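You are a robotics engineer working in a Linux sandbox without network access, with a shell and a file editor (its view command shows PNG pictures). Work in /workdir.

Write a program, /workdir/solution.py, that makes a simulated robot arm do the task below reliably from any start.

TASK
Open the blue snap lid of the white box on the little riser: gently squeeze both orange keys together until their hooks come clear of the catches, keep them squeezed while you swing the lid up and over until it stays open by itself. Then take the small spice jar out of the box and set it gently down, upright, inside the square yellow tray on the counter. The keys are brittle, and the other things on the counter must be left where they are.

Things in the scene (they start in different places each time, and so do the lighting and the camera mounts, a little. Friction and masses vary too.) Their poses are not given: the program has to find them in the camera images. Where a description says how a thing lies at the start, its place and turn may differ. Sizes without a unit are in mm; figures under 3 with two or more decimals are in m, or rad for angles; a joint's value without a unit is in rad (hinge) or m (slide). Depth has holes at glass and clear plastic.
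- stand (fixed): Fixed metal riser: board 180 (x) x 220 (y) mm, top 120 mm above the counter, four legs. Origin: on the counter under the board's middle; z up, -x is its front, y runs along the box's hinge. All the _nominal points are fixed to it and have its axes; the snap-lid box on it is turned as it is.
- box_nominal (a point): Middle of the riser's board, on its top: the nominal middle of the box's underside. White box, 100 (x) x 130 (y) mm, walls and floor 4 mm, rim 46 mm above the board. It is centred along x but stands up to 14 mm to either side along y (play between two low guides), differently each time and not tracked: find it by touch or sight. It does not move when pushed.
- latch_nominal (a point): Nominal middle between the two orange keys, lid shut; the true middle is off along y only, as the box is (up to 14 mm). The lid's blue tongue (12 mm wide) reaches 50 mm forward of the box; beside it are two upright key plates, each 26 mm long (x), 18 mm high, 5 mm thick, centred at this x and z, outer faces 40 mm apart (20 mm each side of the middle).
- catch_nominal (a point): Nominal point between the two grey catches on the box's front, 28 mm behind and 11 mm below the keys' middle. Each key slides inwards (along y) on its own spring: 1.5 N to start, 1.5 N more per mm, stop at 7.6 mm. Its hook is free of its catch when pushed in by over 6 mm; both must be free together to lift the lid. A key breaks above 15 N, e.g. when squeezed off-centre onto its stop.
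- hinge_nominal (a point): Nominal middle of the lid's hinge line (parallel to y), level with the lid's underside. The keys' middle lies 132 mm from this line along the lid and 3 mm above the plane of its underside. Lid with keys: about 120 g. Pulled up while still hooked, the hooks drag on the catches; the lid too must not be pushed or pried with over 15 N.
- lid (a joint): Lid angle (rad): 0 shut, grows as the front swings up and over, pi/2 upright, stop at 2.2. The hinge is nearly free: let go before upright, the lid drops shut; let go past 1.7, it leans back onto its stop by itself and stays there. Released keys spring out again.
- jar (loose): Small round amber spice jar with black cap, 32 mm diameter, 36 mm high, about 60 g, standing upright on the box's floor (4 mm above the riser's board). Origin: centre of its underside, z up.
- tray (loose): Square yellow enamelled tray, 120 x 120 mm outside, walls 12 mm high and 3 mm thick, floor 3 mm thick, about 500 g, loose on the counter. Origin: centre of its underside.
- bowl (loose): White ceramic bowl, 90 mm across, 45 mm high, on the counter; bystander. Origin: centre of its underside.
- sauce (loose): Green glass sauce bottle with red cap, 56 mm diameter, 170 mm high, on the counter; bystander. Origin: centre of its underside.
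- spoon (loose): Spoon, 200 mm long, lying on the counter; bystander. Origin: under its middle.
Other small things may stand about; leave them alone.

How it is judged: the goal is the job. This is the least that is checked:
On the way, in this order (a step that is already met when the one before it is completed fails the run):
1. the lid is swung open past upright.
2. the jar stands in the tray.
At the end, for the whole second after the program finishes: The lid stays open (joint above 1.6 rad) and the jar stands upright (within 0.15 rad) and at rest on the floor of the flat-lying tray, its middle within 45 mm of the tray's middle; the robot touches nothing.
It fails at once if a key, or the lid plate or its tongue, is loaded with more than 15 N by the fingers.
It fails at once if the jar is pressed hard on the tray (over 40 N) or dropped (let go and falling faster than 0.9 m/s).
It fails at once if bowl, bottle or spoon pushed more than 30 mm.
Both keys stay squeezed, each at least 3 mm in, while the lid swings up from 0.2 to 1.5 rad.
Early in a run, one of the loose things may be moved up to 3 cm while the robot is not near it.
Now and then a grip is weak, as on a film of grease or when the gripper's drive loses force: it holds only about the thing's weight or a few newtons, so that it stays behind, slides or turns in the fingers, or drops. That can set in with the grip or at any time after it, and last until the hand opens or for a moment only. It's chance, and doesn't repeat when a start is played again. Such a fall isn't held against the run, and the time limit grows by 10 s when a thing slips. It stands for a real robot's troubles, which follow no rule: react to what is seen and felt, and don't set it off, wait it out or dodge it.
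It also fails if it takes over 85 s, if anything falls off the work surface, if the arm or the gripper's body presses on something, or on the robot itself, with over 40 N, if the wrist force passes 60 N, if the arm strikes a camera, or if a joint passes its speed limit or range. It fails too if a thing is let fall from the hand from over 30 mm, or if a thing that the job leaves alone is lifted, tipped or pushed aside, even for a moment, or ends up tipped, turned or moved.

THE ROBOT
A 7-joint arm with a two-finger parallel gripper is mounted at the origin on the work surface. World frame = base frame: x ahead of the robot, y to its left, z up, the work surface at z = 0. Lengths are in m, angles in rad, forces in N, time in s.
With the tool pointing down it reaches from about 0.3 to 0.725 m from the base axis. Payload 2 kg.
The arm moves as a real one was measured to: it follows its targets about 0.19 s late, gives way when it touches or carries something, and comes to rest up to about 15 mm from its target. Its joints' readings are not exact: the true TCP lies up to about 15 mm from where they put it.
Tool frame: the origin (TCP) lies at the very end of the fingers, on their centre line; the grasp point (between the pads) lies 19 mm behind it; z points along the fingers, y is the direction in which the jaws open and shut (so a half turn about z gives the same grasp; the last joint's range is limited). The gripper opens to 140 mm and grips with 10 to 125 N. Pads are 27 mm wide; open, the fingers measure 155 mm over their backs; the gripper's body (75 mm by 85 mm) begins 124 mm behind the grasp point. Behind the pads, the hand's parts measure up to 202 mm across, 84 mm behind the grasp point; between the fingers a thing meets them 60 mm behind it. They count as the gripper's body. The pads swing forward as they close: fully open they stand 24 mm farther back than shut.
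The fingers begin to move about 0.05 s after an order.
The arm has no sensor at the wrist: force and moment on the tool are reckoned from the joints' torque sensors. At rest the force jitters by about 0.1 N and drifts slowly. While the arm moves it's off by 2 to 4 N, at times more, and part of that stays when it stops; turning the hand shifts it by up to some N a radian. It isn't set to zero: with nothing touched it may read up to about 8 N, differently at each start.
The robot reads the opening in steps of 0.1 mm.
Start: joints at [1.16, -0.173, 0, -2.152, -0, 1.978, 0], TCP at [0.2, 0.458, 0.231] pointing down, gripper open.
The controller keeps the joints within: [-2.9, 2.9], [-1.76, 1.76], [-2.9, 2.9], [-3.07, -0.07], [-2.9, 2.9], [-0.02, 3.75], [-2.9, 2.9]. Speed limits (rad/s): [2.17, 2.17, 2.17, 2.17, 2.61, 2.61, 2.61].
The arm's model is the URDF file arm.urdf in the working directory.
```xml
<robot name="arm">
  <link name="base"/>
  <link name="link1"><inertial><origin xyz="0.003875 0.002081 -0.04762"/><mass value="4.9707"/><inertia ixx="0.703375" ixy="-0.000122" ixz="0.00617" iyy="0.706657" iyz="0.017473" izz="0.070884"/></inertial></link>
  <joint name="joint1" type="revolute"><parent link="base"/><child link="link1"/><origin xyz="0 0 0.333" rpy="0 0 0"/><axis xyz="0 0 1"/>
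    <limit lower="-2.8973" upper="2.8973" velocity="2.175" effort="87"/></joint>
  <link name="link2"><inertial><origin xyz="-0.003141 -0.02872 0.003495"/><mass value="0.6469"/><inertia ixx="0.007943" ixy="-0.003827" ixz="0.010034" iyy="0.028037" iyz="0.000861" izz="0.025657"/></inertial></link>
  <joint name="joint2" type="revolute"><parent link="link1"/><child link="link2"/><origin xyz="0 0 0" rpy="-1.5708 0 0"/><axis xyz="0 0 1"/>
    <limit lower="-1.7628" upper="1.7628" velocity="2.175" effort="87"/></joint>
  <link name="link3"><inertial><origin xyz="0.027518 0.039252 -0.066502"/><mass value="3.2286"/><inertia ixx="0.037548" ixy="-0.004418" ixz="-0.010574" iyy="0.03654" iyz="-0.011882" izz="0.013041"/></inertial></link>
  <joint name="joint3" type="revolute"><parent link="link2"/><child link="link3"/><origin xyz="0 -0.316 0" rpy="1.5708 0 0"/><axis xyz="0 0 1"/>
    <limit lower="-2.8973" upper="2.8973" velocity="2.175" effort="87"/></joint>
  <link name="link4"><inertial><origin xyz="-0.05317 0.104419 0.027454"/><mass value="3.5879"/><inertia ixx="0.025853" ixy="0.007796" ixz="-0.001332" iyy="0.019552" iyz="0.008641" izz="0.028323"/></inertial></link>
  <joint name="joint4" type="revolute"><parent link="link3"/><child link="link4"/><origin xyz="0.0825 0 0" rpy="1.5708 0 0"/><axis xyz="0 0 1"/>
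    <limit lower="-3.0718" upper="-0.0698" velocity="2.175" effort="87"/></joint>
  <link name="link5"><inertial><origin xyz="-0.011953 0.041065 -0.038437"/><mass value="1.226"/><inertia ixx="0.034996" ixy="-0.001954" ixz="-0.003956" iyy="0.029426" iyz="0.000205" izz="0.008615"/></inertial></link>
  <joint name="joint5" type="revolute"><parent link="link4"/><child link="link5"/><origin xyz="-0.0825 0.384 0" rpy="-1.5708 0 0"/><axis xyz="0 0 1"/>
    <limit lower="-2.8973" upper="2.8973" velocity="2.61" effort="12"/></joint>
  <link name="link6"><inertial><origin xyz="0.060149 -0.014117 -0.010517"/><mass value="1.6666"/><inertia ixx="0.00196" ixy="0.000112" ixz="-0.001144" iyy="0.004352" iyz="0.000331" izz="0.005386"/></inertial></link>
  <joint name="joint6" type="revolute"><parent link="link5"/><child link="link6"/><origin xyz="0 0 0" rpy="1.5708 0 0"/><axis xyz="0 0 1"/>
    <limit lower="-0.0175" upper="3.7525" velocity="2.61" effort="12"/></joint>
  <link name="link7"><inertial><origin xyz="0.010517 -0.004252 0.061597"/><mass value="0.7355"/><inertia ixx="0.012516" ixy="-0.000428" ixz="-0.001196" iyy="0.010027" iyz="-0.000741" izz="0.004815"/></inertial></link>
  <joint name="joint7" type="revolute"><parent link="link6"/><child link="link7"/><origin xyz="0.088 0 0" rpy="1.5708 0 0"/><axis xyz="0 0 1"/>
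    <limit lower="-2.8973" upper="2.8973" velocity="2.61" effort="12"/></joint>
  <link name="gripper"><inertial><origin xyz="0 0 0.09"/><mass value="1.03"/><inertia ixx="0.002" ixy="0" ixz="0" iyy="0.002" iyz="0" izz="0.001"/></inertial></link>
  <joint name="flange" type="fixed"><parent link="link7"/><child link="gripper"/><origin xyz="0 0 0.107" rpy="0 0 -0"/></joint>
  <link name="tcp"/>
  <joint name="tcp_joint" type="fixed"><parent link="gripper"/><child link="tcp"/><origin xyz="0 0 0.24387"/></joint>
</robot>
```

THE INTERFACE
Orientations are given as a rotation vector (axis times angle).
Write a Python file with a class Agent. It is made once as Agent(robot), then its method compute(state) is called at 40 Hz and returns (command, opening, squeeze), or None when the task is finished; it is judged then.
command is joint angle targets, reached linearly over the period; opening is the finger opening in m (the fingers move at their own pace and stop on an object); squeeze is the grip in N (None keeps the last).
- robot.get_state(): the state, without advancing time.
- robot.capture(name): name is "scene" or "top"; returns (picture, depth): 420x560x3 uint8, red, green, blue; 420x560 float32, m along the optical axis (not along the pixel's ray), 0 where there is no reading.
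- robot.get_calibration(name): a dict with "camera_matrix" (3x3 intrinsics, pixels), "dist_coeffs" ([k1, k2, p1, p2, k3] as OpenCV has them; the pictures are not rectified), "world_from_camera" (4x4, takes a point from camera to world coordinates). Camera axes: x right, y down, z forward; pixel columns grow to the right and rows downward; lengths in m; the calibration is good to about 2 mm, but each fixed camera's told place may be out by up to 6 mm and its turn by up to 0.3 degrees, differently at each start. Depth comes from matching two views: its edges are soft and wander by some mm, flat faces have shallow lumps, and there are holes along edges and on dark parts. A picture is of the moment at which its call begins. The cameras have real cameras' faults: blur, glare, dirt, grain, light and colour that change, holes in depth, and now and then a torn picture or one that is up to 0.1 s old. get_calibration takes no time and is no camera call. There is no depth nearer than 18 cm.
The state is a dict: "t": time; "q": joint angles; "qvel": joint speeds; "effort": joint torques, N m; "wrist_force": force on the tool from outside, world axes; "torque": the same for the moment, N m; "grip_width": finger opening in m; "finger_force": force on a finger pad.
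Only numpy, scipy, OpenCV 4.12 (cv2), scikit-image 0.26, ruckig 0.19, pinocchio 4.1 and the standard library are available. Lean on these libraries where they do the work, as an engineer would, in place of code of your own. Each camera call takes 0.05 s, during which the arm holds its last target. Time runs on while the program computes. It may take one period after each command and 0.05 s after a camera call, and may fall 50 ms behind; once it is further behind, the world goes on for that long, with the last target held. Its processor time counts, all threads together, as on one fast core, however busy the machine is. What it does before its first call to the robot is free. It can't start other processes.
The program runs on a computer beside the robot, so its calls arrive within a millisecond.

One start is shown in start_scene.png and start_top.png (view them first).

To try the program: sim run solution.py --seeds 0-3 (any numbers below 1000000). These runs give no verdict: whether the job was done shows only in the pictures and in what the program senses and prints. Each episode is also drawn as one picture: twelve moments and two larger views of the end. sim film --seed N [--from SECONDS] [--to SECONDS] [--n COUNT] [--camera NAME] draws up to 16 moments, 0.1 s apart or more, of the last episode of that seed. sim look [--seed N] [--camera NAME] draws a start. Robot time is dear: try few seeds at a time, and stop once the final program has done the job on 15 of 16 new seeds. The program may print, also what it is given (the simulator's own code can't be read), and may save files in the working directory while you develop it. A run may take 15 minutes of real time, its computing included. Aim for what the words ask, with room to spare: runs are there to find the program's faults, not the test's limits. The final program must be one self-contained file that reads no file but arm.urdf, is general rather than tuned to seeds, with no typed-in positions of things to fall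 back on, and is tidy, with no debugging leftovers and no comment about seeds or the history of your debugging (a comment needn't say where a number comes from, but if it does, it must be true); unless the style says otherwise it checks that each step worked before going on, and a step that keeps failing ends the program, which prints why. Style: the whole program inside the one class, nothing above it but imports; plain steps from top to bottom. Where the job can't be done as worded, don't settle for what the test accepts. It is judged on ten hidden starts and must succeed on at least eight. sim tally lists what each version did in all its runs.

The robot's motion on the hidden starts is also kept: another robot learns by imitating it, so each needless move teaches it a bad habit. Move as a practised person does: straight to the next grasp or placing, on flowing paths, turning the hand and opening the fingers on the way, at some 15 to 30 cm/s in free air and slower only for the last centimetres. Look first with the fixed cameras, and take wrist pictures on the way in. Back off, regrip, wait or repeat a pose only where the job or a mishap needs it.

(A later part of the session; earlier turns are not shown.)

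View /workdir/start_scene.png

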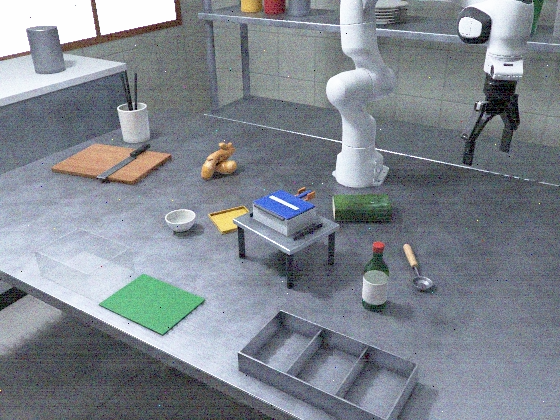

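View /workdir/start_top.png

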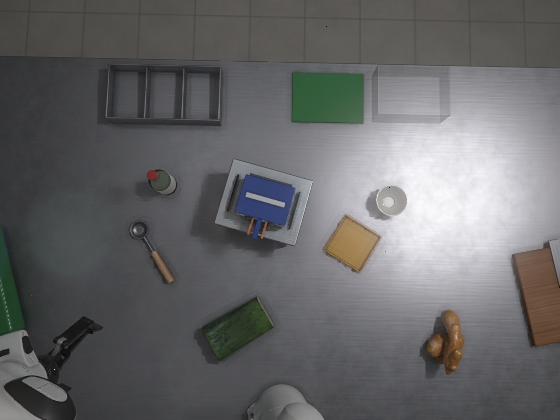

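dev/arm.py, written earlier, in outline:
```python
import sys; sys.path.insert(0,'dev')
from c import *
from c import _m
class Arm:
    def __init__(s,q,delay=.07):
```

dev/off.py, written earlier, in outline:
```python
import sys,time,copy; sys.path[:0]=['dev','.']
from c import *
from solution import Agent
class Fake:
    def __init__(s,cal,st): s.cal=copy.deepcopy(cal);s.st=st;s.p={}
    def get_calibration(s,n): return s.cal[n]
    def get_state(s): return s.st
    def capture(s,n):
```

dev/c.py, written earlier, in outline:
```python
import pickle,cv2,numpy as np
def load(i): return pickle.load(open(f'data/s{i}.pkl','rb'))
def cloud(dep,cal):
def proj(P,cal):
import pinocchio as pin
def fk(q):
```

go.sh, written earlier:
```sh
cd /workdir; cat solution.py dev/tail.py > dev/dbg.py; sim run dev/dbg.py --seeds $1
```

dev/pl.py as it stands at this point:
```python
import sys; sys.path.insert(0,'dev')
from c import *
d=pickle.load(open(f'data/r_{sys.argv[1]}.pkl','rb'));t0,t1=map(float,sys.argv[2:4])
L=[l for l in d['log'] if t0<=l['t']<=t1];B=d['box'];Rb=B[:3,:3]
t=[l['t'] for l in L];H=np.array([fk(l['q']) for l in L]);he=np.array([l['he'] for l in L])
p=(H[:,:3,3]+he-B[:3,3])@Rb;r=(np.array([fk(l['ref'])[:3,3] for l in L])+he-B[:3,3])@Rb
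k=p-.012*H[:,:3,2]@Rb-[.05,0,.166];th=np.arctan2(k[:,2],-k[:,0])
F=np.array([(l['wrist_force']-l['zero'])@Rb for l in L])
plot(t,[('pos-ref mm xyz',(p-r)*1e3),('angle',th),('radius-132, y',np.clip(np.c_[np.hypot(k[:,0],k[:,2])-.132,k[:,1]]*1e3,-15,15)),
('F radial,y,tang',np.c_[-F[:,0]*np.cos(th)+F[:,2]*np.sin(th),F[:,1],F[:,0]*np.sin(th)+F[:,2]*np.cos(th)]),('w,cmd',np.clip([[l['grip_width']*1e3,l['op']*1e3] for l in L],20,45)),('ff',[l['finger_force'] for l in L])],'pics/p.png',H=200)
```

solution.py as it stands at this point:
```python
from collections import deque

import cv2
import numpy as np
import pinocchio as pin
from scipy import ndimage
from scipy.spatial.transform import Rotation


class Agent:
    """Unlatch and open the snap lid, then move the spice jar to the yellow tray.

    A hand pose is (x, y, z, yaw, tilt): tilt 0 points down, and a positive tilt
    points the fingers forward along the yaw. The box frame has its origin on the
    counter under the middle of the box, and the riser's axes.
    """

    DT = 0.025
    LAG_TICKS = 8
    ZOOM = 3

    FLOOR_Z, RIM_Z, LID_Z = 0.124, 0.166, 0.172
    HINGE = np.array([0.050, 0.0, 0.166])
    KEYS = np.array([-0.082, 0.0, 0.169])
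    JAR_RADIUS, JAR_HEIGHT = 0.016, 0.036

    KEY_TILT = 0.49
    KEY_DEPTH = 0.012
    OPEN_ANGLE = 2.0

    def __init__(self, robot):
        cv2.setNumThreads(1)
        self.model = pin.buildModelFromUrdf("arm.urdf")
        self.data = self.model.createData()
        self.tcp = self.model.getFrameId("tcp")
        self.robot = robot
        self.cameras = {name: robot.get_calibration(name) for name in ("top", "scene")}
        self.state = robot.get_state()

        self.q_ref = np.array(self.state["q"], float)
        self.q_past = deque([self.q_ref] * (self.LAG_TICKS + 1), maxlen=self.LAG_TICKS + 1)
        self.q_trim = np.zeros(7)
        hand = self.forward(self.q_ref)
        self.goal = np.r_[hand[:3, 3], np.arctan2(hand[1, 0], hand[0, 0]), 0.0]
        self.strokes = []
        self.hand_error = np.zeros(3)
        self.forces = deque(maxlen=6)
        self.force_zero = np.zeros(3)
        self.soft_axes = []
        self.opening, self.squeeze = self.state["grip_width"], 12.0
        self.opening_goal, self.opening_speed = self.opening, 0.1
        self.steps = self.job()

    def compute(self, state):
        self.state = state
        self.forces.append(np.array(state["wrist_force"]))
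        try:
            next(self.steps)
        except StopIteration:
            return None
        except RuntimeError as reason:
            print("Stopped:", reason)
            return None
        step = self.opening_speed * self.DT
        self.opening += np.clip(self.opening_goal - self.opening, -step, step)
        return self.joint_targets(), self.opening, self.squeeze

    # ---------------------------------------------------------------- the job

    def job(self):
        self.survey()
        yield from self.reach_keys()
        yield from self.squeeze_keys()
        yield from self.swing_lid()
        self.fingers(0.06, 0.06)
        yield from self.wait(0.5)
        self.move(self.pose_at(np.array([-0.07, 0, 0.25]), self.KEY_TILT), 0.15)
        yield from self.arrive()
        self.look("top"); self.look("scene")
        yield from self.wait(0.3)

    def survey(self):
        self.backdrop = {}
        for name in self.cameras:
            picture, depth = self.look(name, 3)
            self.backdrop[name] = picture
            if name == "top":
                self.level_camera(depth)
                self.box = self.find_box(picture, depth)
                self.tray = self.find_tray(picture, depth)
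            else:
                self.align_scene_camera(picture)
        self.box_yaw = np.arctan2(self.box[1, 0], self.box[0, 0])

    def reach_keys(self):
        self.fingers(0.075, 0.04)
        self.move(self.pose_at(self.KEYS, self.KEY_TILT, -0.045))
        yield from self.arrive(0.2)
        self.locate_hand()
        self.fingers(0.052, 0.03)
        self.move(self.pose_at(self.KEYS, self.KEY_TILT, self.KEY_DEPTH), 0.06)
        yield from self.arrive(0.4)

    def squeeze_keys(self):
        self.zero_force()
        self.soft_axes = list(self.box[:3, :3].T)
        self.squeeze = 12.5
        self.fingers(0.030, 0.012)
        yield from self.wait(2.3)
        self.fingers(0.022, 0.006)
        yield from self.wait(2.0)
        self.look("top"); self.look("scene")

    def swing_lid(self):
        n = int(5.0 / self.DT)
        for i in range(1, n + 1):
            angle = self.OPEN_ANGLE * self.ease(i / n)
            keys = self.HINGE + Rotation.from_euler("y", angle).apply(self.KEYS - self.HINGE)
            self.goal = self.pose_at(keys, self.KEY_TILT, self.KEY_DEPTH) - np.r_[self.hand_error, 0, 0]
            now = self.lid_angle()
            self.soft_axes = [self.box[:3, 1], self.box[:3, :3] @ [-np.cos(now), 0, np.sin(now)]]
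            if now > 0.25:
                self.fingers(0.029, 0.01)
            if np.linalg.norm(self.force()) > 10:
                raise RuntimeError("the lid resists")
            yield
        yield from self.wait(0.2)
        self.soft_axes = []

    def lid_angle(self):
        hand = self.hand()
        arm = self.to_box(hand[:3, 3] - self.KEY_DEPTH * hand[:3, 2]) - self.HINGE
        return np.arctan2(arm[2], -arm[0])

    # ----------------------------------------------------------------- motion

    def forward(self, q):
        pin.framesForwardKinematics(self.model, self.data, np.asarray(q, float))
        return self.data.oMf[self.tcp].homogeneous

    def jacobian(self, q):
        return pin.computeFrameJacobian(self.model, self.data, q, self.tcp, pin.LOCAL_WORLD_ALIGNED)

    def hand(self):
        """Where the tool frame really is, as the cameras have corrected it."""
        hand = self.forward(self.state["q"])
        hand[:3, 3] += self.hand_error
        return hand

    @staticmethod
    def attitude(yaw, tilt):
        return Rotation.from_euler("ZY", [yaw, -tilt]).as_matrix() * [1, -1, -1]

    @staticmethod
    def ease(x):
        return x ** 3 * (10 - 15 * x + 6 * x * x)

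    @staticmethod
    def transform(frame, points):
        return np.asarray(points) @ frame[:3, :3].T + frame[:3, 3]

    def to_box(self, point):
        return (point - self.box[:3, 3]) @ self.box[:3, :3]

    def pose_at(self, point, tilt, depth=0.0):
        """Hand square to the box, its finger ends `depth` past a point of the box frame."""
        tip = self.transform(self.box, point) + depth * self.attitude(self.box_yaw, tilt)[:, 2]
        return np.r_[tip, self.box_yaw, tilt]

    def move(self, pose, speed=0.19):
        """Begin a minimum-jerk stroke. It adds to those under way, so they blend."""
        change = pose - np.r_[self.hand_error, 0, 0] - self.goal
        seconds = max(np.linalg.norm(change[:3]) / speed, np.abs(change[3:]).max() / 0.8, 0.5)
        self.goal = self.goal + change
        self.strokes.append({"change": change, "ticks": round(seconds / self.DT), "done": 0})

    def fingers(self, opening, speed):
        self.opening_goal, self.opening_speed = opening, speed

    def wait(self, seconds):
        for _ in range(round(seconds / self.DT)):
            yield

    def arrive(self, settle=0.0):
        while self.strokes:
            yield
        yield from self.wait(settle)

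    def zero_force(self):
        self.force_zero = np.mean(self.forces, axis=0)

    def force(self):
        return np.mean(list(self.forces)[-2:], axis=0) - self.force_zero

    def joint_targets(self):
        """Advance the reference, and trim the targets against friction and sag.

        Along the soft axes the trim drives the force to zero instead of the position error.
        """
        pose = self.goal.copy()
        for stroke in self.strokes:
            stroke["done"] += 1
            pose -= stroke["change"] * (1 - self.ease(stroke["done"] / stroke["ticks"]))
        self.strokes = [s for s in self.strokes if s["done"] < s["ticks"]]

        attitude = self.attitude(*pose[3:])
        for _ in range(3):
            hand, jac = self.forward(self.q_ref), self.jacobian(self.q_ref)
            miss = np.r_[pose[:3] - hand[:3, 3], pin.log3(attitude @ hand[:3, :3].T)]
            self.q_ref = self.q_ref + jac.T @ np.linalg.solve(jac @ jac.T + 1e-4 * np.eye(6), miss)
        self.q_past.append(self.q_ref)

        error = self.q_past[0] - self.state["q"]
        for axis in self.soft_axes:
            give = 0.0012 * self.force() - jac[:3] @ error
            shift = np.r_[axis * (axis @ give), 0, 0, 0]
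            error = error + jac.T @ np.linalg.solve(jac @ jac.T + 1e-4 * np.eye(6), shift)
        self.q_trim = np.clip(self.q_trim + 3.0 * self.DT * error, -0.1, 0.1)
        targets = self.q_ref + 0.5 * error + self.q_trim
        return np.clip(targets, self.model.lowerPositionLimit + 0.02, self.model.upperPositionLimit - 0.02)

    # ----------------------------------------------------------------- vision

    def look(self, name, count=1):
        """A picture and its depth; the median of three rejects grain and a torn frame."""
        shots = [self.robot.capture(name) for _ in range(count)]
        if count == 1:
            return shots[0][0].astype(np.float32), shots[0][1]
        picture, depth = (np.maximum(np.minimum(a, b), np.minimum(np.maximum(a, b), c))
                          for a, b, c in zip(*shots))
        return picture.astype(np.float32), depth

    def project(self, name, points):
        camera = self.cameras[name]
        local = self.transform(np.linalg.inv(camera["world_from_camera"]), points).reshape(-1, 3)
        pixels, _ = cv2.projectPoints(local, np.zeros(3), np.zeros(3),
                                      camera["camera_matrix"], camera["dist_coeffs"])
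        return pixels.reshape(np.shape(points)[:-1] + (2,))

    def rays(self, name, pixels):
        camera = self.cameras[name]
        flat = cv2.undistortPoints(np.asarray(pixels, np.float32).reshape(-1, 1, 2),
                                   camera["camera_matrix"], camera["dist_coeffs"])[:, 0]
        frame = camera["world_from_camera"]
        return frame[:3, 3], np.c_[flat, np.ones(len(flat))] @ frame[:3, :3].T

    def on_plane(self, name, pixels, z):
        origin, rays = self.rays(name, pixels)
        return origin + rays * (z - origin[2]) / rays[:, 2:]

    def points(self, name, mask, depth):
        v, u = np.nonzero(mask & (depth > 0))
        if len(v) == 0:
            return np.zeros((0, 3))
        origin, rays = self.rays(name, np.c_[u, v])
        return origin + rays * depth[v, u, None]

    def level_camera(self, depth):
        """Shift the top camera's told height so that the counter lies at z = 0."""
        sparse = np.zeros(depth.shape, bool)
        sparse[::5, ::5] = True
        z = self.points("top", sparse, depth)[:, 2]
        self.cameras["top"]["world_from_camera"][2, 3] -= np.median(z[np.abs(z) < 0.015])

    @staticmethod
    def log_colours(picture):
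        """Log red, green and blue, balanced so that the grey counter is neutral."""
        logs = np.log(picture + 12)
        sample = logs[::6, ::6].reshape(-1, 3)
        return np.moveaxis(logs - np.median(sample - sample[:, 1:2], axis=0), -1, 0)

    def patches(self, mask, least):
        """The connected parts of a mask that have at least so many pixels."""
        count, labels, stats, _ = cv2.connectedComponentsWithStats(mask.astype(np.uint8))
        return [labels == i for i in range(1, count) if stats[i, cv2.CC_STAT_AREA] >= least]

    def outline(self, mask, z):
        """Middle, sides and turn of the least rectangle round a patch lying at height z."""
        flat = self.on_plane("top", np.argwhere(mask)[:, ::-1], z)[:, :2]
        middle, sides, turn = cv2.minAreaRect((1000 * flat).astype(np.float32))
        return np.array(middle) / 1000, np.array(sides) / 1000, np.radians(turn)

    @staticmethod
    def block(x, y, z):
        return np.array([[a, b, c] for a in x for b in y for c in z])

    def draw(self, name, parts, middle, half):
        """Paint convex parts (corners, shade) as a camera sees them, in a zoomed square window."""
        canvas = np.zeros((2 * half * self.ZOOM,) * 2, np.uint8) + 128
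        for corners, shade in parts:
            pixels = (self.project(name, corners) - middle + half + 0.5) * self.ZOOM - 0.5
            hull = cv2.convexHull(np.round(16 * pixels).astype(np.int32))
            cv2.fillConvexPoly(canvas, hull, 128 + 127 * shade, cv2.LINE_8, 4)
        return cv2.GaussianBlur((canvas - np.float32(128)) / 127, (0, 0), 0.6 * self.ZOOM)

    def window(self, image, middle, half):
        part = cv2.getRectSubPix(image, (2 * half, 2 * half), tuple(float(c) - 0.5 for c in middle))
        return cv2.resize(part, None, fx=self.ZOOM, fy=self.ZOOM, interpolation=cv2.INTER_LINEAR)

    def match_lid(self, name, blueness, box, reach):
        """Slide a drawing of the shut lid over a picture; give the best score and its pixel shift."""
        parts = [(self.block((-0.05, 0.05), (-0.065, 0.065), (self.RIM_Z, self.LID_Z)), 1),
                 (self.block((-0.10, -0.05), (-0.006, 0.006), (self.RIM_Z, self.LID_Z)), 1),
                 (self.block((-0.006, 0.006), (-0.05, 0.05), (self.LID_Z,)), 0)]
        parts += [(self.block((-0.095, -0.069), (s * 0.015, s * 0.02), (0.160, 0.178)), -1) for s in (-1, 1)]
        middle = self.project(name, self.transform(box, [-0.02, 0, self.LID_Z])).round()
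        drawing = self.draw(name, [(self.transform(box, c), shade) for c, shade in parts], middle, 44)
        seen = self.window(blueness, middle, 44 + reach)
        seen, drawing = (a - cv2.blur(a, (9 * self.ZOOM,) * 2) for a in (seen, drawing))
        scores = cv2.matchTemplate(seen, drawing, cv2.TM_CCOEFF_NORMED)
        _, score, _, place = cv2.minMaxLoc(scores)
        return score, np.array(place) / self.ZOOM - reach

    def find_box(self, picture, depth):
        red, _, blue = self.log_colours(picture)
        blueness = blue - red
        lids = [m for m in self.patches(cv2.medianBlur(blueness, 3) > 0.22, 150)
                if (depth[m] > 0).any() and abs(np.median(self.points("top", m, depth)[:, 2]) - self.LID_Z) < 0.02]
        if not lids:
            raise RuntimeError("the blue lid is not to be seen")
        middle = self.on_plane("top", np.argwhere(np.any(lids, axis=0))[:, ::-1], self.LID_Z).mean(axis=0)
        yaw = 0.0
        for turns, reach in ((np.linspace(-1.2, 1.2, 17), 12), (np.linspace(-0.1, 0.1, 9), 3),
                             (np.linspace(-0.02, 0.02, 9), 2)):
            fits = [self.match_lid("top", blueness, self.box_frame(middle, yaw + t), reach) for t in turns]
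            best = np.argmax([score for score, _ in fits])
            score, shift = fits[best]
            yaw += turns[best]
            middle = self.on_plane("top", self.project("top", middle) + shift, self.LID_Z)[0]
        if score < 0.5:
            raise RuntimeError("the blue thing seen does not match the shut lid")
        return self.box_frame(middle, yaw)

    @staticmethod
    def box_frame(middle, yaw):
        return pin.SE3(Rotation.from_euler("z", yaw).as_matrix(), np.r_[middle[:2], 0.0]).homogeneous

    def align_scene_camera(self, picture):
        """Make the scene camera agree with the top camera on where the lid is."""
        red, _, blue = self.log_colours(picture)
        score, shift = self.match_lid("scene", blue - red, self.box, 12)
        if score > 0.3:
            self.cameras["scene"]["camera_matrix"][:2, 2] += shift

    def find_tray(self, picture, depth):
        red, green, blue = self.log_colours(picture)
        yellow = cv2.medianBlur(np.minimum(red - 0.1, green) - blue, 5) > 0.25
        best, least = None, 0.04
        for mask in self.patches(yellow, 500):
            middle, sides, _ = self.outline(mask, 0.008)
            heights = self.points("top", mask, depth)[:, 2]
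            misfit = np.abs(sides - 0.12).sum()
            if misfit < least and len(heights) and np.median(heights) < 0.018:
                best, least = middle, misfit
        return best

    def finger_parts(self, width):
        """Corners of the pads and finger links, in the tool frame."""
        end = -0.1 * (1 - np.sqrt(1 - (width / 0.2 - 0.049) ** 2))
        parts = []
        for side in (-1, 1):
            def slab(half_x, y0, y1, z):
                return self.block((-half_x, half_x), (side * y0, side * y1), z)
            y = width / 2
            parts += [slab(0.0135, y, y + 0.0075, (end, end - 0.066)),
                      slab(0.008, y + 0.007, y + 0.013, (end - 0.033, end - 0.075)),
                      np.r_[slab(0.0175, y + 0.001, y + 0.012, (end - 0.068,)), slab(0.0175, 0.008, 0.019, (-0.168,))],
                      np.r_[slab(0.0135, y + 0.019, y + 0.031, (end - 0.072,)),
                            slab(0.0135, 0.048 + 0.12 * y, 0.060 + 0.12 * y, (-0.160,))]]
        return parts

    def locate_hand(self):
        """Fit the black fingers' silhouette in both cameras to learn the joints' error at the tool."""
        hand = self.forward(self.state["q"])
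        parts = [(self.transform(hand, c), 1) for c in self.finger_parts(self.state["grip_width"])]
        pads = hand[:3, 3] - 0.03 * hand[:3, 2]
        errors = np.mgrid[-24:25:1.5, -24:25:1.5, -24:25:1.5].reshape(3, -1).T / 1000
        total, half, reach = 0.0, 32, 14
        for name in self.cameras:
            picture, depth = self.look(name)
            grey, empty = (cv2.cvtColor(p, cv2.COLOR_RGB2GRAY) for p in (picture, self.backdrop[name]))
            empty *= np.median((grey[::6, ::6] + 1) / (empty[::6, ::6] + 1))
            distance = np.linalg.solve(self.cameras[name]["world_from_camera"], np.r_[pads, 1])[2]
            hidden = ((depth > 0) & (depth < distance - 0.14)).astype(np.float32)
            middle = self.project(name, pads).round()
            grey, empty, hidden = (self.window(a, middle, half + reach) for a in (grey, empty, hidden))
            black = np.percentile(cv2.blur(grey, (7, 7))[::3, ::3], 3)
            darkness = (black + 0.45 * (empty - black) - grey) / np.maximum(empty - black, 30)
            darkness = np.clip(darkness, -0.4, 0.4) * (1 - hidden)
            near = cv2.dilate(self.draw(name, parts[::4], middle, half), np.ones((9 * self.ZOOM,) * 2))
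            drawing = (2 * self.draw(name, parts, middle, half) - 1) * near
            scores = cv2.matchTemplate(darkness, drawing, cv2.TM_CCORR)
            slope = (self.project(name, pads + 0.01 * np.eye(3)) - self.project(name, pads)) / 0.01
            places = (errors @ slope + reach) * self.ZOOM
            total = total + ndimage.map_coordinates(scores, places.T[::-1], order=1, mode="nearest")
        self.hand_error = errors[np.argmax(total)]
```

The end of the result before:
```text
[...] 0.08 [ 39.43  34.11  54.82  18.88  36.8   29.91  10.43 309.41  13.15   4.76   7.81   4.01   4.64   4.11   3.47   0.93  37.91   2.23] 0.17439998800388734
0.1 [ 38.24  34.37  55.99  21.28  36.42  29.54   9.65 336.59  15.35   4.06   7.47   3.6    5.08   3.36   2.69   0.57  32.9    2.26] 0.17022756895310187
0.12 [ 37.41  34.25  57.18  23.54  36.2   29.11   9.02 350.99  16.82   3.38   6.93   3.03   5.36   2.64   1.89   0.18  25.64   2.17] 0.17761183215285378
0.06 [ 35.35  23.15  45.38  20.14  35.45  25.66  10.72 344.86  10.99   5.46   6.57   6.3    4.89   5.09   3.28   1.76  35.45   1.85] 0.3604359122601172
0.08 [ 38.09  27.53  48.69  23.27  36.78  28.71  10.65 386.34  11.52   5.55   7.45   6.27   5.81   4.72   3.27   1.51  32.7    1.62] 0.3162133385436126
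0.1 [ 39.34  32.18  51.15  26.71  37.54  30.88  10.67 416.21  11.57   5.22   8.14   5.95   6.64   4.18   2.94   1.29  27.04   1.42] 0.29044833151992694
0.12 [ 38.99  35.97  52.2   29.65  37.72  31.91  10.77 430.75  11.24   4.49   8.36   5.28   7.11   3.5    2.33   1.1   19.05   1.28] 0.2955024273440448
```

```bash
cd /workdir; python3 - <<'E'
s=open('solution.py').read()
s=s.replace("    LAG_TICKS = 8\n    ZOOM = 3\n",'''    ZOOM = 3

    # How the arm follows its targets: a delay, springs and dampers in the joints
    # and at the flange, and dry friction in the joints.
    LAG_TICKS = 4
    JOINT_SPRING = np.diag([40.0, 32, 50, 25, 35, 27, 10])
    JOINT_DAMPER = np.diag([4.5, 7, 5, 5, 3.5, 2.5, 1])
    FLANGE_SPRING = np.diag([380.0] * 3 + [14] * 3)
    FLANGE_DAMPER = np.diag([35.0] * 3 + [2] * 3)
    FRICTION = np.array([0.55, 0.8, 0.55, 0.6, 0.9, 0.6, 0.35])
''')
s=s.replace('''        self.tcp = self.model.getFrameId("tcp")
''','''        self.tcp, self.flange = self.model.getFrameId("tcp"), self.model.getFrameId("gripper")
''')
s=s.replace('''    def jacobian(self, q):
        return pin.computeFrameJacobian(self.model, self.data, q, self.tcp, pin.LOCAL_WORLD_ALIGNED)
''','''    def jacobian(self, frame):
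        return pin.computeFrameJacobian(self.model, self.data, self.q_ref, frame, pin.LOCAL_WORLD_ALIGNED)
''')
a=s.index("        attitude = self.attitude(*pose[3:])");b=s.index("    # ----------------------------------------------------------------- vision")
s=s[:a]+'''        attitude = self.attitude(*pose[3:])
        freedom = np.diag([1, 1, 0.05, 1, 1, 1, 1])  # keeps the elbow upright
        for _ in range(3):
            hand, jac = self.forward(self.q_ref), self.jacobian(self.tcp)
            inverse = freedom @ jac.T @ np.linalg.inv(jac @ freedom @ jac.T + 1e-5 * np.eye(6))
            miss = np.r_[pose[:3] - hand[:3, 3], pin.log3(attitude @ hand[:3, :3].T)]
            self.q_ref = self.q_ref + inverse @ miss
        self.q_past.append(self.q_ref)

        speed = (self.q_past[-1] - self.q_past[-2]) / self.DT
        acceleration = (self.q_past[-1] - 2 * self.q_past[-2] + self.q_past[-3]) / self.DT ** 2
        flange = self.jacobian(self.flange)
        spring = self.JOINT_SPRING + flange.T @ self.FLANGE_SPRING @ flange
        damper = self.JOINT_DAMPER + flange.T @ self.FLANGE_DAMPER @ flange
        torque = (pin.crba(self.model, self.data, self.q_ref) @ acceleration + damper @ speed
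                  + self.FRICTION * np.tanh(speed / 0.015))

        error = self.q_past[0] - self.state["q"]
        for axis in self.soft_axes:
            error = error - inverse[:, :3] @ axis * (axis @ jac[:3] @ error)
            error = error + np.linalg.solve(spring, jac[:3].T @ axis) * (axis @ self.force()) * 0.6
        self.q_trim = np.clip(self.q_trim + 2.5 * self.DT * error, -0.1, 0.1)
        targets = self.q_ref + np.linalg.solve(spring, torque) + 0.5 * error + self.q_trim
        return np.clip(targets, self.model.lowerPositionLimit + 0.02, self.model.upperPositionLimit - 0.02)

'''+s[b:]
s=s.replace('''        self.fingers(0.052, 0.03)
        self.move(self.pose_at(self.KEYS, self.KEY_TILT, self.KEY_DEPTH), 0.06)
        yield from self.arrive(0.4)
''','''        self.move(self.pose_at(self.KEYS, self.KEY_TILT, -0.045))
        self.fingers(0.058, 0.018)
        self.move(self.pose_at(self.KEYS, self.KEY_TILT, self.KEY_DEPTH), 0.055)
        yield from self.arrive(0.1)
        self.fingers(0.046, 0.06)
        yield from self.wait(0.2)
''')
s=s.replace("int(5.0 / self.DT)","int(3.5 / self.DT)")
open('solution.py','w').write(s)
E
cat > dev/osim.py <<'E'
import sys; sys.path[:0]=['dev','.']
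from arm import *
from solution import Agent
from off import Fake
class A(Agent):
    def survey(s): s.box=s.box_frame(s.c[:2],s.c[2]);s.box_yaw=s.c[2]
    def locate_hand(s): s.hand_error=np.array([-.01,.007,-.007])
    def look(s,*a): pass
q0=load(0)['st']['q'];S=[]
for c in ((.625,.185,.62),(.49,.09,.05),(.58,.04,-.4)):
    arm=Arm(q0,.075);st=dict(q=q0,grip_width=.14,wrist_force=np.zeros(3),finger_force=0)
    a=A(Fake({'top':0,'scene':0},st));a.c=np.array(c);E=[];F=[];Q=[];hold={}
    def ext(H,v):
        if not hasattr(a,'box'): return np.zeros(3)
        k=a.to_box(H[:3,3]+a.hand_error-.012*H[:3,2])-a.HINGE-[.002,.002,-.002];w=a.opening;R=a.box[:3,:3];v=v@R
        if w>.0455: hold.clear();return np.zeros(3)
        d=(.04-w)/2;f=lambda x:0 if x<0 else min(1.5+1300*x,8000*x)
        Fy=f(d-k[1])-f(d+k[1]);r=np.hypot(k[0],k[2]);n=np.array([k[0],0,k[2]])/r;Fr=0
        if w<.039:
            r0=hold.setdefault('r',r);Fr=-8000*(r-r0)-30*v@n
        return R@(Fr*n+[0,Fy,0])
    arm.ext=ext
    while True:
        st=dict(q=arm.q,grip_width=a.opening,wrist_force=arm.F.copy(),finger_force=0);o=a.compute(st)
        if o is None: break
        E.append((fk(arm.q)-fk(a.q_past[0]))[:3,3]@a.box[:3,:3]*1e3);F.append(arm.F@a.box[:3,:3]);Q.append(arm.q);arm.step(o[0])
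    print(np.min(Q,0),np.max(Q,0))
    S+=[('err',E),('F',F)]
n=max(len(s[1]) for s in S)
plot(np.arange(n)*.025,[(k,np.vstack([v,np.zeros((n-len(v),3))])) for k,v in S],'pics/p.png',H=190)
E
OMP_NUM_THREADS=1 python3 dev/osim.py
```

View /workdir/pics/p.png

```text
[ 0.22 -0.49 -0.08 -2.6  -0.    1.98 -0.88] [ 1.16  0.2  -0.   -1.76  0.51  2.75  0.  ]
[ 0.2  -1.01 -0.04 -3.03 -0.24  1.98  0.  ] [ 1.16 -0.17 -0.   -2.15 -0.    2.75  0.37]
[ 0.08 -0.64 -0.02 -2.73 -0.62  1.98  0.  ] [ 1.16  0.    0.   -2.01 -0.    2.65  1.12]
```

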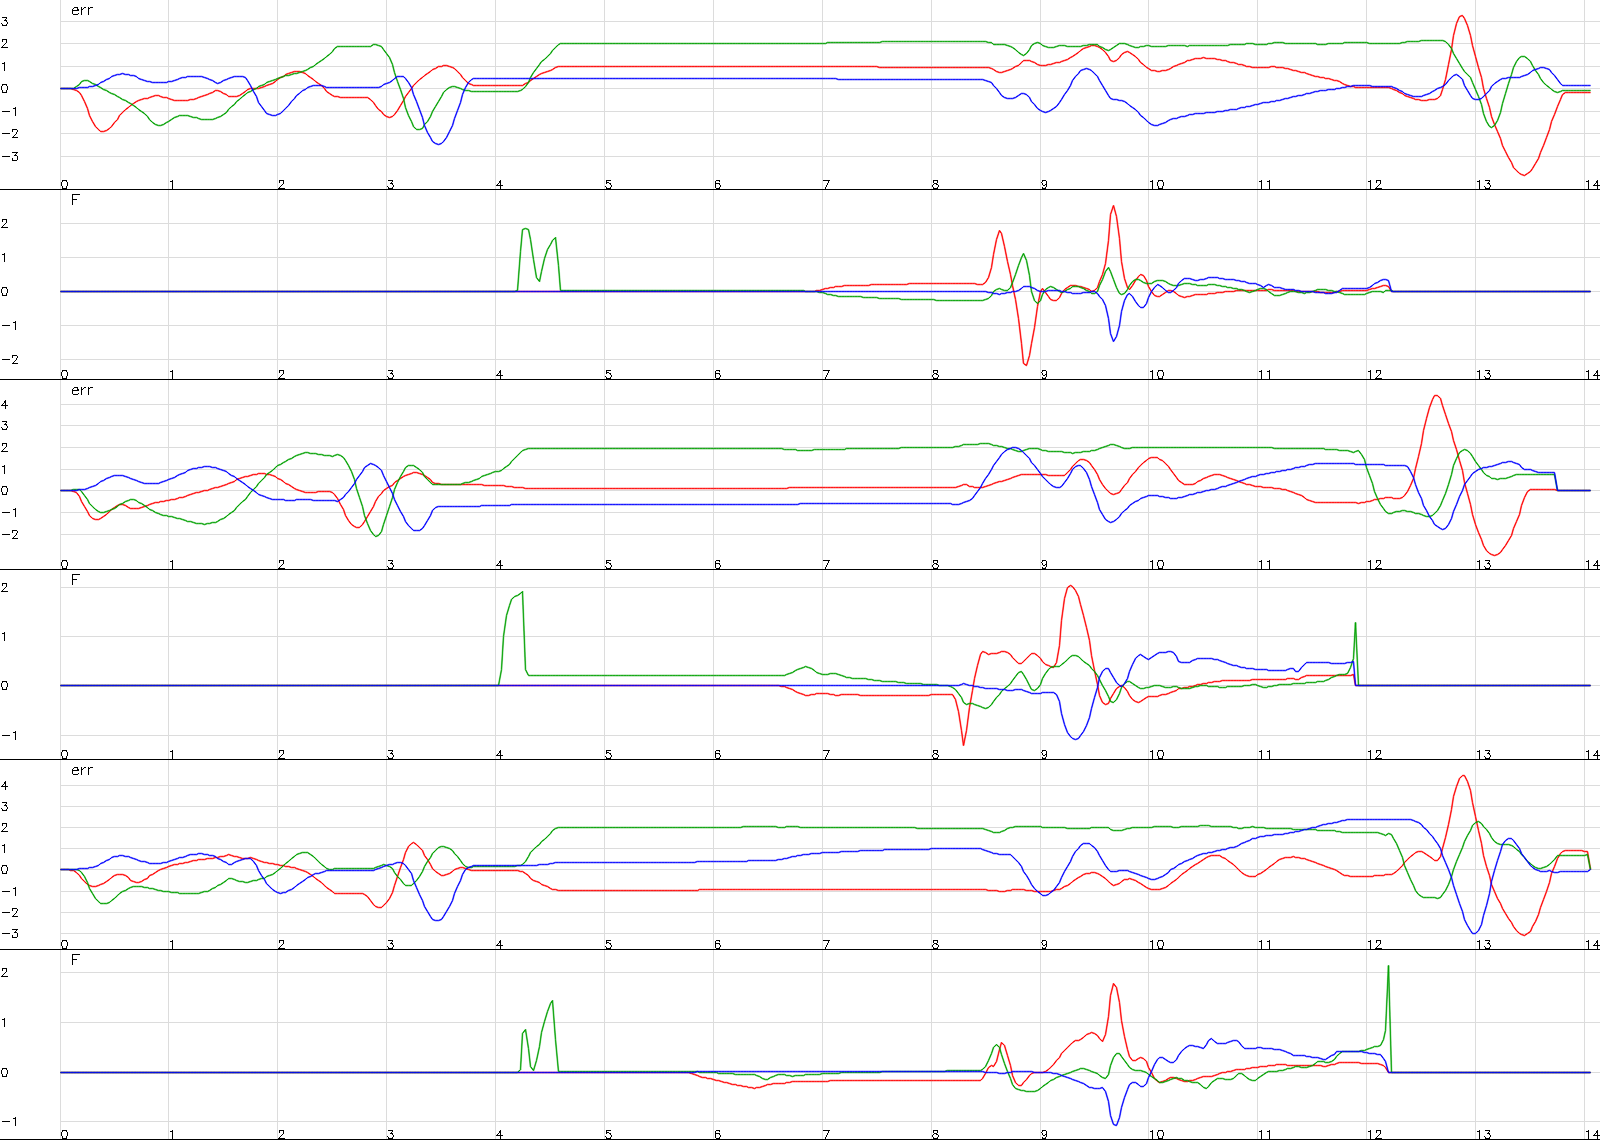

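```bash
cd /workdir; cat > dev/pv.py <<'E'
import sys; sys.path.insert(0,'dev')
from c import *
d=pickle.load(open(f'data/r_{sys.argv[1]}.pkl','rb'));out=[[],[]]
for n,st,(im,dep) in [d['pics'][int(k)] for k in sys.argv[2:]]:
    print(n,st['t']);cal=d['cal'][n];u,v=proj(d['box'][:3,3]+[0,0,.16],cal).astype(int);sl=np.s_[v-55:v+55,u-55:u+55]
    out[0].append(cv2.resize(im[sl][...,::-1],None,fx=4,fy=4,interpolation=cv2.INTER_CUBIC))
    z=np.clip((np.nan_to_num(cloud(dep,cal)[sl][...,2],nan=0)-.10)/.1*255,0,255).astype(np.uint8)
    z=cv2.applyColorMap(z,cv2.COLORMAP_JET); z[dep[sl]<=0]=0
    out[1].append(cv2.resize(z,None,fx=4,fy=4,interpolation=cv2.INTER_NEAREST))
cv2.imwrite('pics/z.png',np.vstack([np.hstack(o) for o in out]))
E
python3 dev/pv.py 63_19 -4 -3 -2 -1
```

View /workdir/pics/z.png

```text
top 8.825
scene 8.875
top 15.85
scene 15.9
```

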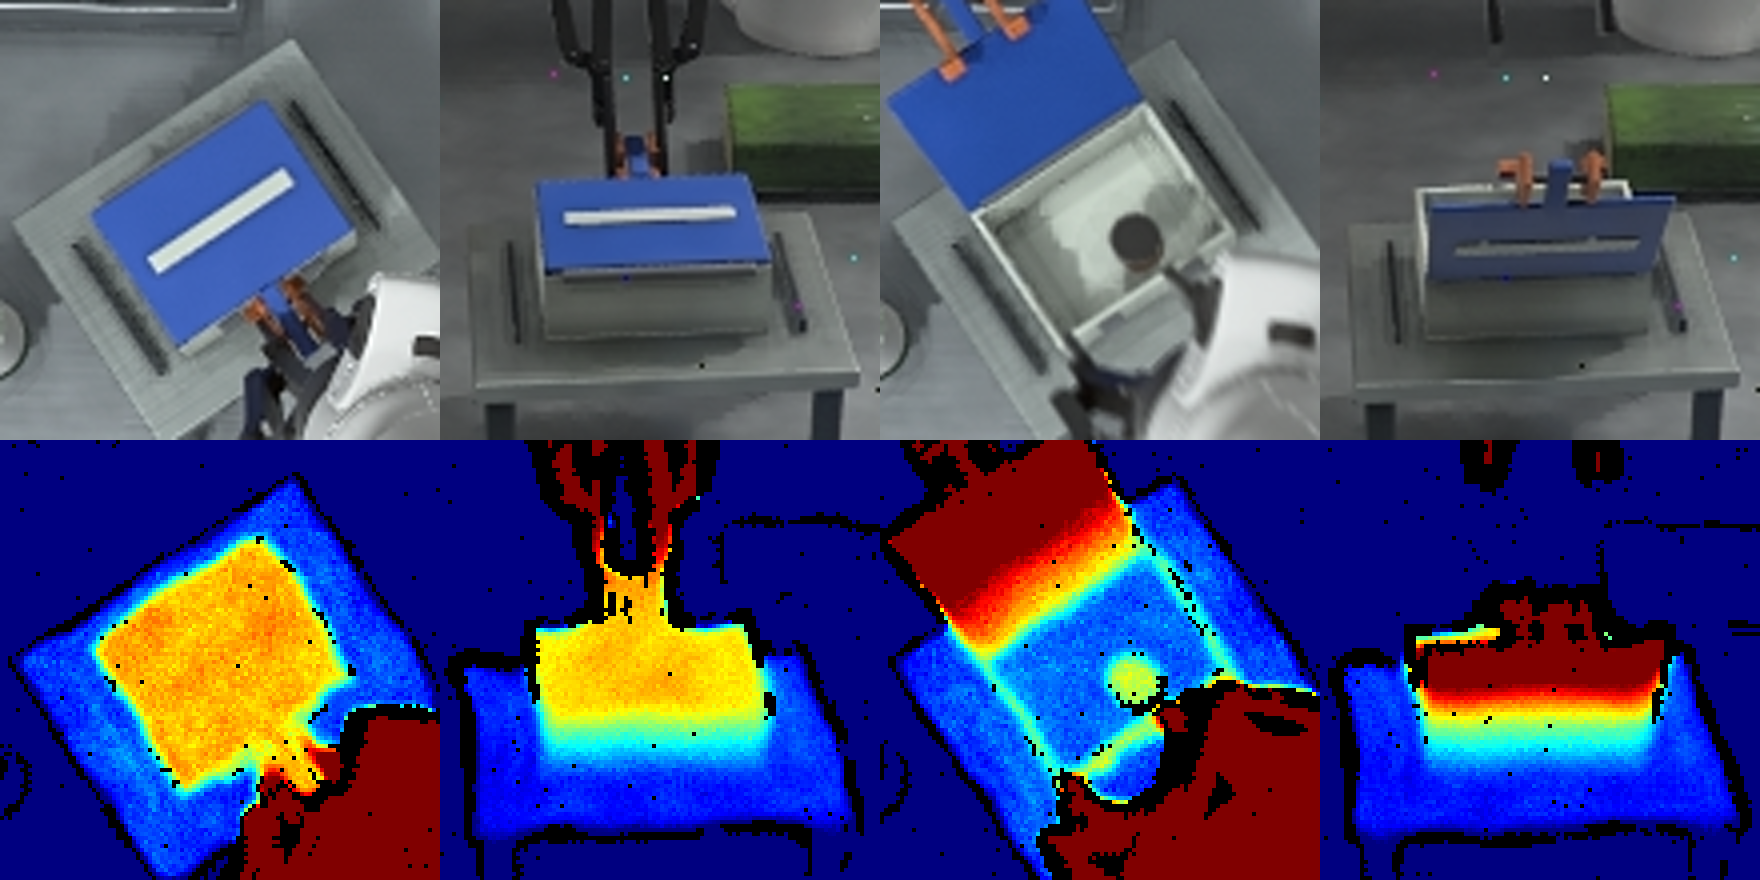

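```bash
cd /workdir; python3 - <<'E'
s=open('solution.py').read()
a=s.index("    def job(self):");b=s.index("    # ----------------------------------------------------------------- motion")
s=s[:a]+'''    def job(self):
        self.survey()

        for _ in range(self.TRIES):
            yield from self.reach_keys()
            if (yield from self.squeeze_keys()):
                yield from self.swing_lid()
            yield from self.let_go_of_keys()
            picture, depth = yield from self.look_into_box()
            if self.lid_is_open(picture):
                break
            print("The lid is not open; trying again.")
        else:
            raise RuntimeError(f"the lid did not open in {self.TRIES} tries")

        jar = self.find_jar(picture, depth)
        self.update_tray(picture, depth)
        print(jar, self.to_box(jar))
        if (yield from self.pick_jar(jar)) and (yield from self.carry_jar()):
            yield from self.set_jar_down()
        self.fingers(0.056, 0.08)
        yield from self.wait(0.3)
        self.soft_axes = []
        yield from self.stand_back(np.r_[self.tray, 0.04], self.goal[3], 0.16)
        self.look("top"); self.look("scene")

    def survey(self):
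        """Find the box and the tray while the arm is still out of view."""
        picture, depth = self.look("top", 3)
        self.level_camera(depth)
        self.box = self.find_box(picture, depth)
        self.box_yaw = np.arctan2(self.box[1, 0], self.box[0, 0])
        self.key_tilt = self.easy_tilt(self.transform(self.box, self.KEYS))
        self.tray = None
        self.update_tray(picture, depth)
        self.backdrop = {"top": picture, "scene": self.look("scene", 3)[0]}
        self.align_scene_camera(self.backdrop["scene"])

    def reach_keys(self):
        """Come up to the keys, sight the fingers against them, and slip in either side."""
        self.fingers(0.072, 0.04)
        self.move(self.key_pose(0, -0.045))
        yield from self.arrive()
        yield from self.wait(0.1)
        self.locate_hand()
        self.move(self.key_pose(0, -0.045))
        self.move(self.key_pose(0), 0.055)
        self.fingers(0.058, 0.016)
        yield from self.arrive()
        self.fingers(0.046, 0.06)
        yield from self.wait(0.2)

    def squeeze_keys(self):
        """Press both keys in while the arm gives way, so that they share the load evenly."""
        self.zero_force()
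        self.soft_axes = list(self.box[:3, :3].T)
        self.squeeze = self.KEY_FORCE
        for _ in range(round(4 / self.DT)):
            pad, uneven = self.state["finger_force"], abs(self.force() @ self.box[:3, 1])
            if pad > self.KEY_FORCE - 0.6 and uneven < 1.2:
                return self.state["grip_width"] < 0.028
            self.fingers(0.021, 0.0 if pad > 6 and uneven > 2 else 0.018 if pad < 9 else 0.01)
            yield
        return False

    def swing_lid(self):
        """Lead the keys round the hinge; they turn between the pads."""
        ticks, poor = round(3.4 / self.DT), 0
        for tick in range(1, ticks + 1):
            angle = self.OPEN_ANGLE * self.ease(tick / ticks)
            yield from self.follow_arc(angle)
            if self.lid_angle() > 0.2:
                self.fingers(0.027, 0.008)
            hooked = np.linalg.norm(self.force()) > (6 if angle < 0.2 else 10)
            poor = poor + 1 if hooked or self.state["finger_force"] < 5 else 0
            if poor >= 3 and self.lid_angle() < 1.75:
                print("The lid resists." if hooked else "The grip on the keys has failed.")
                yield from self.lower_lid(angle)
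                return
        yield from self.wait(0.1)

    def lower_lid(self, angle):
        ticks = round((0.4 + angle) / self.DT)
        for tick in range(1, ticks + 1):
            if self.state["finger_force"] < 0.5:
                return
            yield from self.follow_arc(angle * (1 - self.ease(tick / ticks)))

    def follow_arc(self, angle):
        """One period of the swing: firm along the arc, giving way along the lid and the hinge."""
        self.goal = self.key_pose(angle) - np.r_[self.hand_error, 0, 0]
        now = self.lid_angle()
        self.soft_axes = [self.box[:3, 1], self.box[:3, :3] @ [-np.cos(now), 0, np.sin(now)]]
        yield

    def let_go_of_keys(self):
        self.fingers(0.060, 0.07)
        yield from self.wait(0.3)
        self.soft_axes = []

    def look_into_box(self):
        yield from self.stand_back(self.transform(self.box, [-0.02, 0, self.RIM_Z]), self.box_yaw, 0.235)
        return self.look("top")

    def stand_back(self, point, yaw, height):
        """Hold the hand at a height, just short of the top camera's line of sight to a point."""
        short = point - 0.05 * np.array([np.cos(yaw), np.sin(yaw), 0])
        tip = self.on_plane("top", self.project("top", short), height)[0]
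        here = self.hand()[:3, 3]
        if here[2] < height - 0.03:
            self.move(np.r_[here[:2], height, self.goal[3:]], 0.15)
            yield from self.arrive(0.3)
        self.move(np.r_[tip, yaw, self.easy_tilt(tip)], 0.16)
        yield from self.arrive()
        yield from self.wait(0.05)

    def pick_jar(self, jar):
        yaw, opening = self.grip_in_box(jar)
        axis = self.attitude(yaw, self.JAR_TILT)[:, 2]
        grasp = np.r_[jar + [0, 0, 0.024] + 0.011 * axis, yaw, self.JAR_TILT]
        self.fingers(opening, 0.05)
        self.move(grasp + [0, 0, 0.075, 0, 0], 0.13)
        yield from self.arrive(0.55)
        self.move(grasp, 0.08)
        yield from self.arrive()
        self.squeeze = self.JAR_FORCE
        self.fingers(0.015, 0.06)
        for _ in range(round(1.2 / self.DT)):
            yield
            if self.state["finger_force"] > 0.7 * self.JAR_FORCE:
                break
        self.hang = self.hand()[2, 3] - jar[2]
        return self.holding()

    def grip_in_box(self, jar):
        """The least turn of the hand, and the opening, that keep the pads clear of jar and walls."""
        def merit(choice):
            turn, opening = choice
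            pads = self.block((-0.018, 0.014), (-opening / 2 - 0.008, opening / 2 + 0.008), (0,))
            corners = self.to_box(jar) + Rotation.from_euler("z", turn).apply(pads)
            wall = np.min([0.046, 0.061] - np.abs(corners[:, :2]))
            return min(wall, opening / 2 - self.JAR_RADIUS) - 0.004 * abs(turn)
        turn, opening = max(((t, w) for t in np.linspace(-1.6, 1.6, 17) for w in np.arange(0.040, 0.057, 0.004)),
                            key=merit)
        return self.box_yaw + turn, opening

    def holding(self):
        return 0.025 < self.state["grip_width"] < 0.05

    def carry_jar(self):
        """Up out of the box, sideways past the open lid, and down to just above the tray."""
        start = self.goal + np.r_[self.hand_error, 0, 0]
        high = self.RIM_Z + 0.035 + self.hang
        end = np.r_[self.tray, high, np.arctan2(self.tray[1], self.tray[0]), start[4]]
        a, b = self.to_box(start[:3]), self.to_box(end[:3])
        share = min(0.13 / max(abs(b[1] - a[1]), 1e-6), 1)
        aside = a + share * (b - a)
        route = [(np.r_[start[:2], high, start[3:]], 0.11, 0.45)]
        if aside[0] > 0.025:
            aside = self.transform(self.box, [0.02, aside[1], high])
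            route.append((np.r_[aside, start[3:]], 0.14, 0.45))
        route += [(end, 0.17, 0.65), (np.r_[self.tray, 0.003 + self.hang + 0.025, end[3:]], 0.14, 0.8)]
        for pose, speed, overlap in route:
            self.move(pose, speed)
            for _ in self.arrive(overlap):
                if not self.holding():
                    return False
                yield
        return True

    def set_jar_down(self):
        """Sink slowly until the tray holds the hand back."""
        self.zero_force()
        lowest = self.goal[2] - 0.05
        while self.holding():
            held_back = self.forward(self.state["q"])[2, 3] - self.forward(self.q_past[0])[2, 3]
            if self.force()[2] > 2.5 and held_back > 0.001:
                self.halt()
                self.soft_axes = [np.array([0.0, 0, 1])]
                return
            if self.goal[2] < lowest:
                raise RuntimeError("the jar found no floor where the tray was seen")
            self.goal[2] -= 0.03 * self.DT
            yield

    def key_pose(self, angle, depth=KEY_DEPTH):
        """Hand square to the box, its finger ends `depth` past the keys of a lid at this angle."""
        keys = self.HINGE + Rotation.from_euler("y", angle).apply(self.KEYS - self.HINGE)
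        tip = self.transform(self.box, keys) + depth * self.attitude(self.box_yaw, self.key_tilt)[:, 2]
        return np.r_[tip, self.box_yaw, self.key_tilt]

    def lid_angle(self):
        hand = self.hand()
        arm = self.to_box(hand[:3, 3] - self.KEY_DEPTH * hand[:3, 2]) - self.HINGE
        return np.arctan2(arm[2], -arm[0])

    @staticmethod
    def easy_tilt(point):
        """A tilt that shows the fingers to the top camera without folding the elbow to its limit."""
        return np.interp(np.hypot(*point[:2]), [0.33, 0.52], [0.15, 0.52])

'''+s[b:]
a=s.index("    def pose_at(");b=s.index("    def move(")
s=s[:a]+s[b:]
s=s.replace("speed=0.19","speed=0.17")
s=s.replace('''    def arrive(self, settle=0.0):
        while self.strokes:
            yield
        yield from self.wait(settle)
''','''    def arrive(self, share=1.0):
        """Wait until the latest stroke has run this share of its time."""
        stroke = self.strokes[-1]
        while stroke["done"] < share * stroke["ticks"]:
            yield

    def reference(self):
        return self.goal - sum(s["change"] * (1 - self.ease(s["done"] / s["ticks"])) for s in self.strokes)

    def halt(self):
        self.goal, self.strokes = self.reference(), []
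''')
s=s.replace('''        pose = self.goal.copy()
        for stroke in self.strokes:
            stroke["done"] += 1
            pose -= stroke["change"] * (1 - self.ease(stroke["done"] / stroke["ticks"]))
''','''        for stroke in self.strokes:
            stroke["done"] += 1
        pose = self.reference()
''')
s=s.replace('''    KEY_TILT = 0.49
    KEY_DEPTH = 0.012
    OPEN_ANGLE = 2.0
''','''    KEY_DEPTH = 0.012
    KEY_FORCE = 12.4  # the hooks come free at 10.5 N and a key breaks at 15 N
    OPEN_ANGLE = 2.0
    JAR_TILT = 0.15
    JAR_FORCE = 25.0
    TRIES = 4
''')
s=s.replace("def find_tray(self","def update_tray(self")
s=s.replace("        best, least = None, 0.04\n","        least = 0.04\n").replace('''                best, least = middle, misfit
        return best
''','''                self.tray, least = middle, misfit
        if self.tray is None:
            raise RuntimeError("the yellow tray is not to be seen")

    def lid_is_open(self, picture):
        """Behind the hinge it is bluer than inside the box only when the lid leans back."""
        red, _, blue = self.log_colours(picture)
        def blueness(x, z):
            spots = self.block(x, np.linspace(-0.05, 0.05, 9), (z,))
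            pixels = self.project("top", self.transform(self.box, spots))
            return np.median(ndimage.map_coordinates(blue - red, pixels.T[::-1], order=1))
        return blueness((0.075, 0.085), 0.21) > blueness((0.0, 0.02), self.RIM_Z) + 0.12

    def find_jar(self, picture, depth):
        top = self.FLOOR_Z + self.JAR_HEIGHT
        middle = self.project("top", self.transform(self.box, [0, 0, top])).round()
        turns = np.linspace(0, 2 * np.pi, 24)
        rim = self.JAR_RADIUS * np.c_[np.cos(turns), np.sin(turns), 0 * turns]
        drawing = self.draw("top", [(self.transform(self.box, rim + [0, 0, top]), -1)], middle, 10)
        seen = self.window(np.log(cv2.cvtColor(picture, cv2.COLOR_RGB2GRAY) + 12), middle, 40)
        scores = cv2.matchTemplate(seen, drawing, cv2.TM_CCOEFF_NORMED)
        spots = np.mgrid[-32:33, -47:48, :1].reshape(3, -1).T / 1000 + [0, 0, top]
        spots = self.transform(self.box, spots)
        places = (self.project("top", spots) - self.project("top", self.transform(self.box, [0, 0, top])) + 30) * self.ZOOM
        fit = ndimage.map_coordinates(scores, places.T[::-1], order=1)
        print("jar score", fit.max())
        return spots[np.argmax(fit)] - [0, 0, self.JAR_HEIGHT]
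''')
open('solution.py','w').write(s)
E
bash dev/go.sh 0-3
```

```text
seed 0: ran (19.22 s, 0.1 s of it while the program computed)
  peaks (forces smoothed over 0.04 s; joint_speed as a share of its limit): {'wrist_N': 13.06, 'joint_speed': 0.88}
  printed:
    0.00 reach_keys w=140.0 ff=0.0
    4.60 squeeze_keys w=49.3 ff=0.0
    6.03 swing_lid/follow_arc w=24.3 ff=11.9
    9.43 swing_lid w=27.1 ff=9.8
    9.53 let_go_of_keys w=27.1 ff=9.8
    9.82 look_into_box/stand_back w=44.1 ff=0.0
    jar score 0.64816886
    [0.56462171 0.05755948 0.124     ] [-0.018  0.006  0.124]
    11.07 pick_jar w=60.0 ff=0.0
    12.85 carry_jar w=30.5 ff=25.0
    15.70 set_jar_down w=30.5 ff=25.0
    16.65  w=30.5 ff=25.5
    16.95 stand_back w=34.6 ff=0.0
    17.82  w=55.9 ff=0.0
    data/r_58_5.pkl hand_error [-0.006  -0.0015 -0.006 ] tray [ 0.64446503 -0.33804272]
seed 1: ran (19.39 s, 0.09 s of it while the program computed)
  peaks (forces smoothed over 0.04 s; joint_speed as a share of its limit): {'wrist_N': 9.93, 'joint_speed': 0.76}
  printed:
    0.00 reach_keys w=140.0 ff=0.0
    4.62 squeeze_keys w=49.3 ff=0.0
    6.07 swing_lid/follow_arc w=24.1 ff=11.8
    9.47 swing_lid w=27.1 ff=9.8
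    9.57 let_go_of_keys w=27.1 ff=9.8
    9.87 look_into_box/stand_back w=44.1 ff=0.0
    jar score 0.88175577
    [0.61472353 0.16451078 0.124     ] [-0.021 -0.011  0.124]
    11.17 pick_jar w=60.0 ff=0.0
    12.84 carry_jar w=30.2 ff=24.9
    15.82 set_jar_down w=30.2 ff=24.9
    16.84  w=30.2 ff=25.0
    17.14 stand_back w=34.5 ff=0.0
    17.99  w=55.9 ff=0.0
    data/r_63_19.pkl hand_error [-0.012   0.0075 -0.009 ] tray [ 0.48563748 -0.24119341]
seed 2: ran (24.68 s, 0.11 s of it while the program computed)
  peaks (forces smoothed over 0.04 s; joint_speed as a share of its limit): {'wrist_N': 12.67, 'joint_speed': 0.89}
  printed:
    0.00 reach_keys w=140.0 ff=0.0
    4.51 squeeze_keys w=49.3 ff=0.0
    5.96 swing_lid/follow_arc w=24.1 ff=11.9
    The lid resists.
    6.78 swing_lid/lower_lid/follow_arc w=23.2 ff=12.2
    7.38 let_go_of_keys w=23.1 ff=12.3
    7.68 look_into_box/stand_back w=38.2 ff=0.0
    The lid is not open; trying again.
    8.38 reach_keys w=60.0 ff=0.0
    10.36 squeeze_keys w=49.3 ff=0.0
    11.78 swing_lid/follow_arc w=23.9 ff=11.9
    15.18 swing_lid w=27.1 ff=9.8
    15.28 let_go_of_keys w=27.1 ff=9.8
    15.58 look_into_box/stand_back w=44.1 ff=0.0
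    jar score 0.83945274
    [0.61156541 0.13183934 0.124     ] [-2.40000000e-02  6.35517822e-19  1.24000000e-01]
    16.86 pick_jar w=60.0 ff=0.0
    18.41 carry_jar w=30.4 ff=24.7
    21.13 set_jar_down w=30.4 ff=24.7
    22.13  w=30.4 ff=25.0
    22.43 stand_back w=34.6 ff=0.0
    23.28  w=55.9 ff=0.0
    data/r_63_13.pkl hand_error [-0.0045 -0.0015 -0.0075] tray [ 0.6500199  -0.23938812]
seed 3: ran (19.41 s, 0.11 s of it while the program computed)
  peaks (forces smoothed over 0.04 s; joint_speed as a share of its limit): {'wrist_N': 9.14, 'joint_speed': 0.86}
  printed:
    0.00 reach_keys w=140.0 ff=0.0
    5.18 squeeze_keys w=49.3 ff=0.0
    6.63 swing_lid/follow_arc w=24.1 ff=11.9
    10.03 swing_lid w=27.1 ff=9.8
    10.13 let_go_of_keys w=27.1 ff=9.8
    10.43 look_into_box/stand_back w=44.1 ff=0.0
    jar score 0.9297618
    [ 0.62268822 -0.00816352  0.124     ] [-0.017 -0.009  0.124]
    11.71 pick_jar w=60.0 ff=0.0
    13.51 carry_jar w=30.2 ff=24.8
    15.81 set_jar_down w=30.2 ff=24.8
    16.86  w=30.2 ff=25.2
    17.16 stand_back w=34.5 ff=0.0
    18.01  w=55.9 ff=0.0
    data/r_64_0.pkl hand_error [-0.006  -0.003  -0.0105] tray [ 0.41924744 -0.14493884]
seed 0 drawn, picture: /workdir/pics/film_13_0.png
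seed 1 drawn, picture: /workdir/pics/film_13_1.png
seed 2 drawn, picture: /workdir/pics/film_13_2.png
seed 3 drawn, picture: /workdir/pics/film_13_3.png
4 run
```

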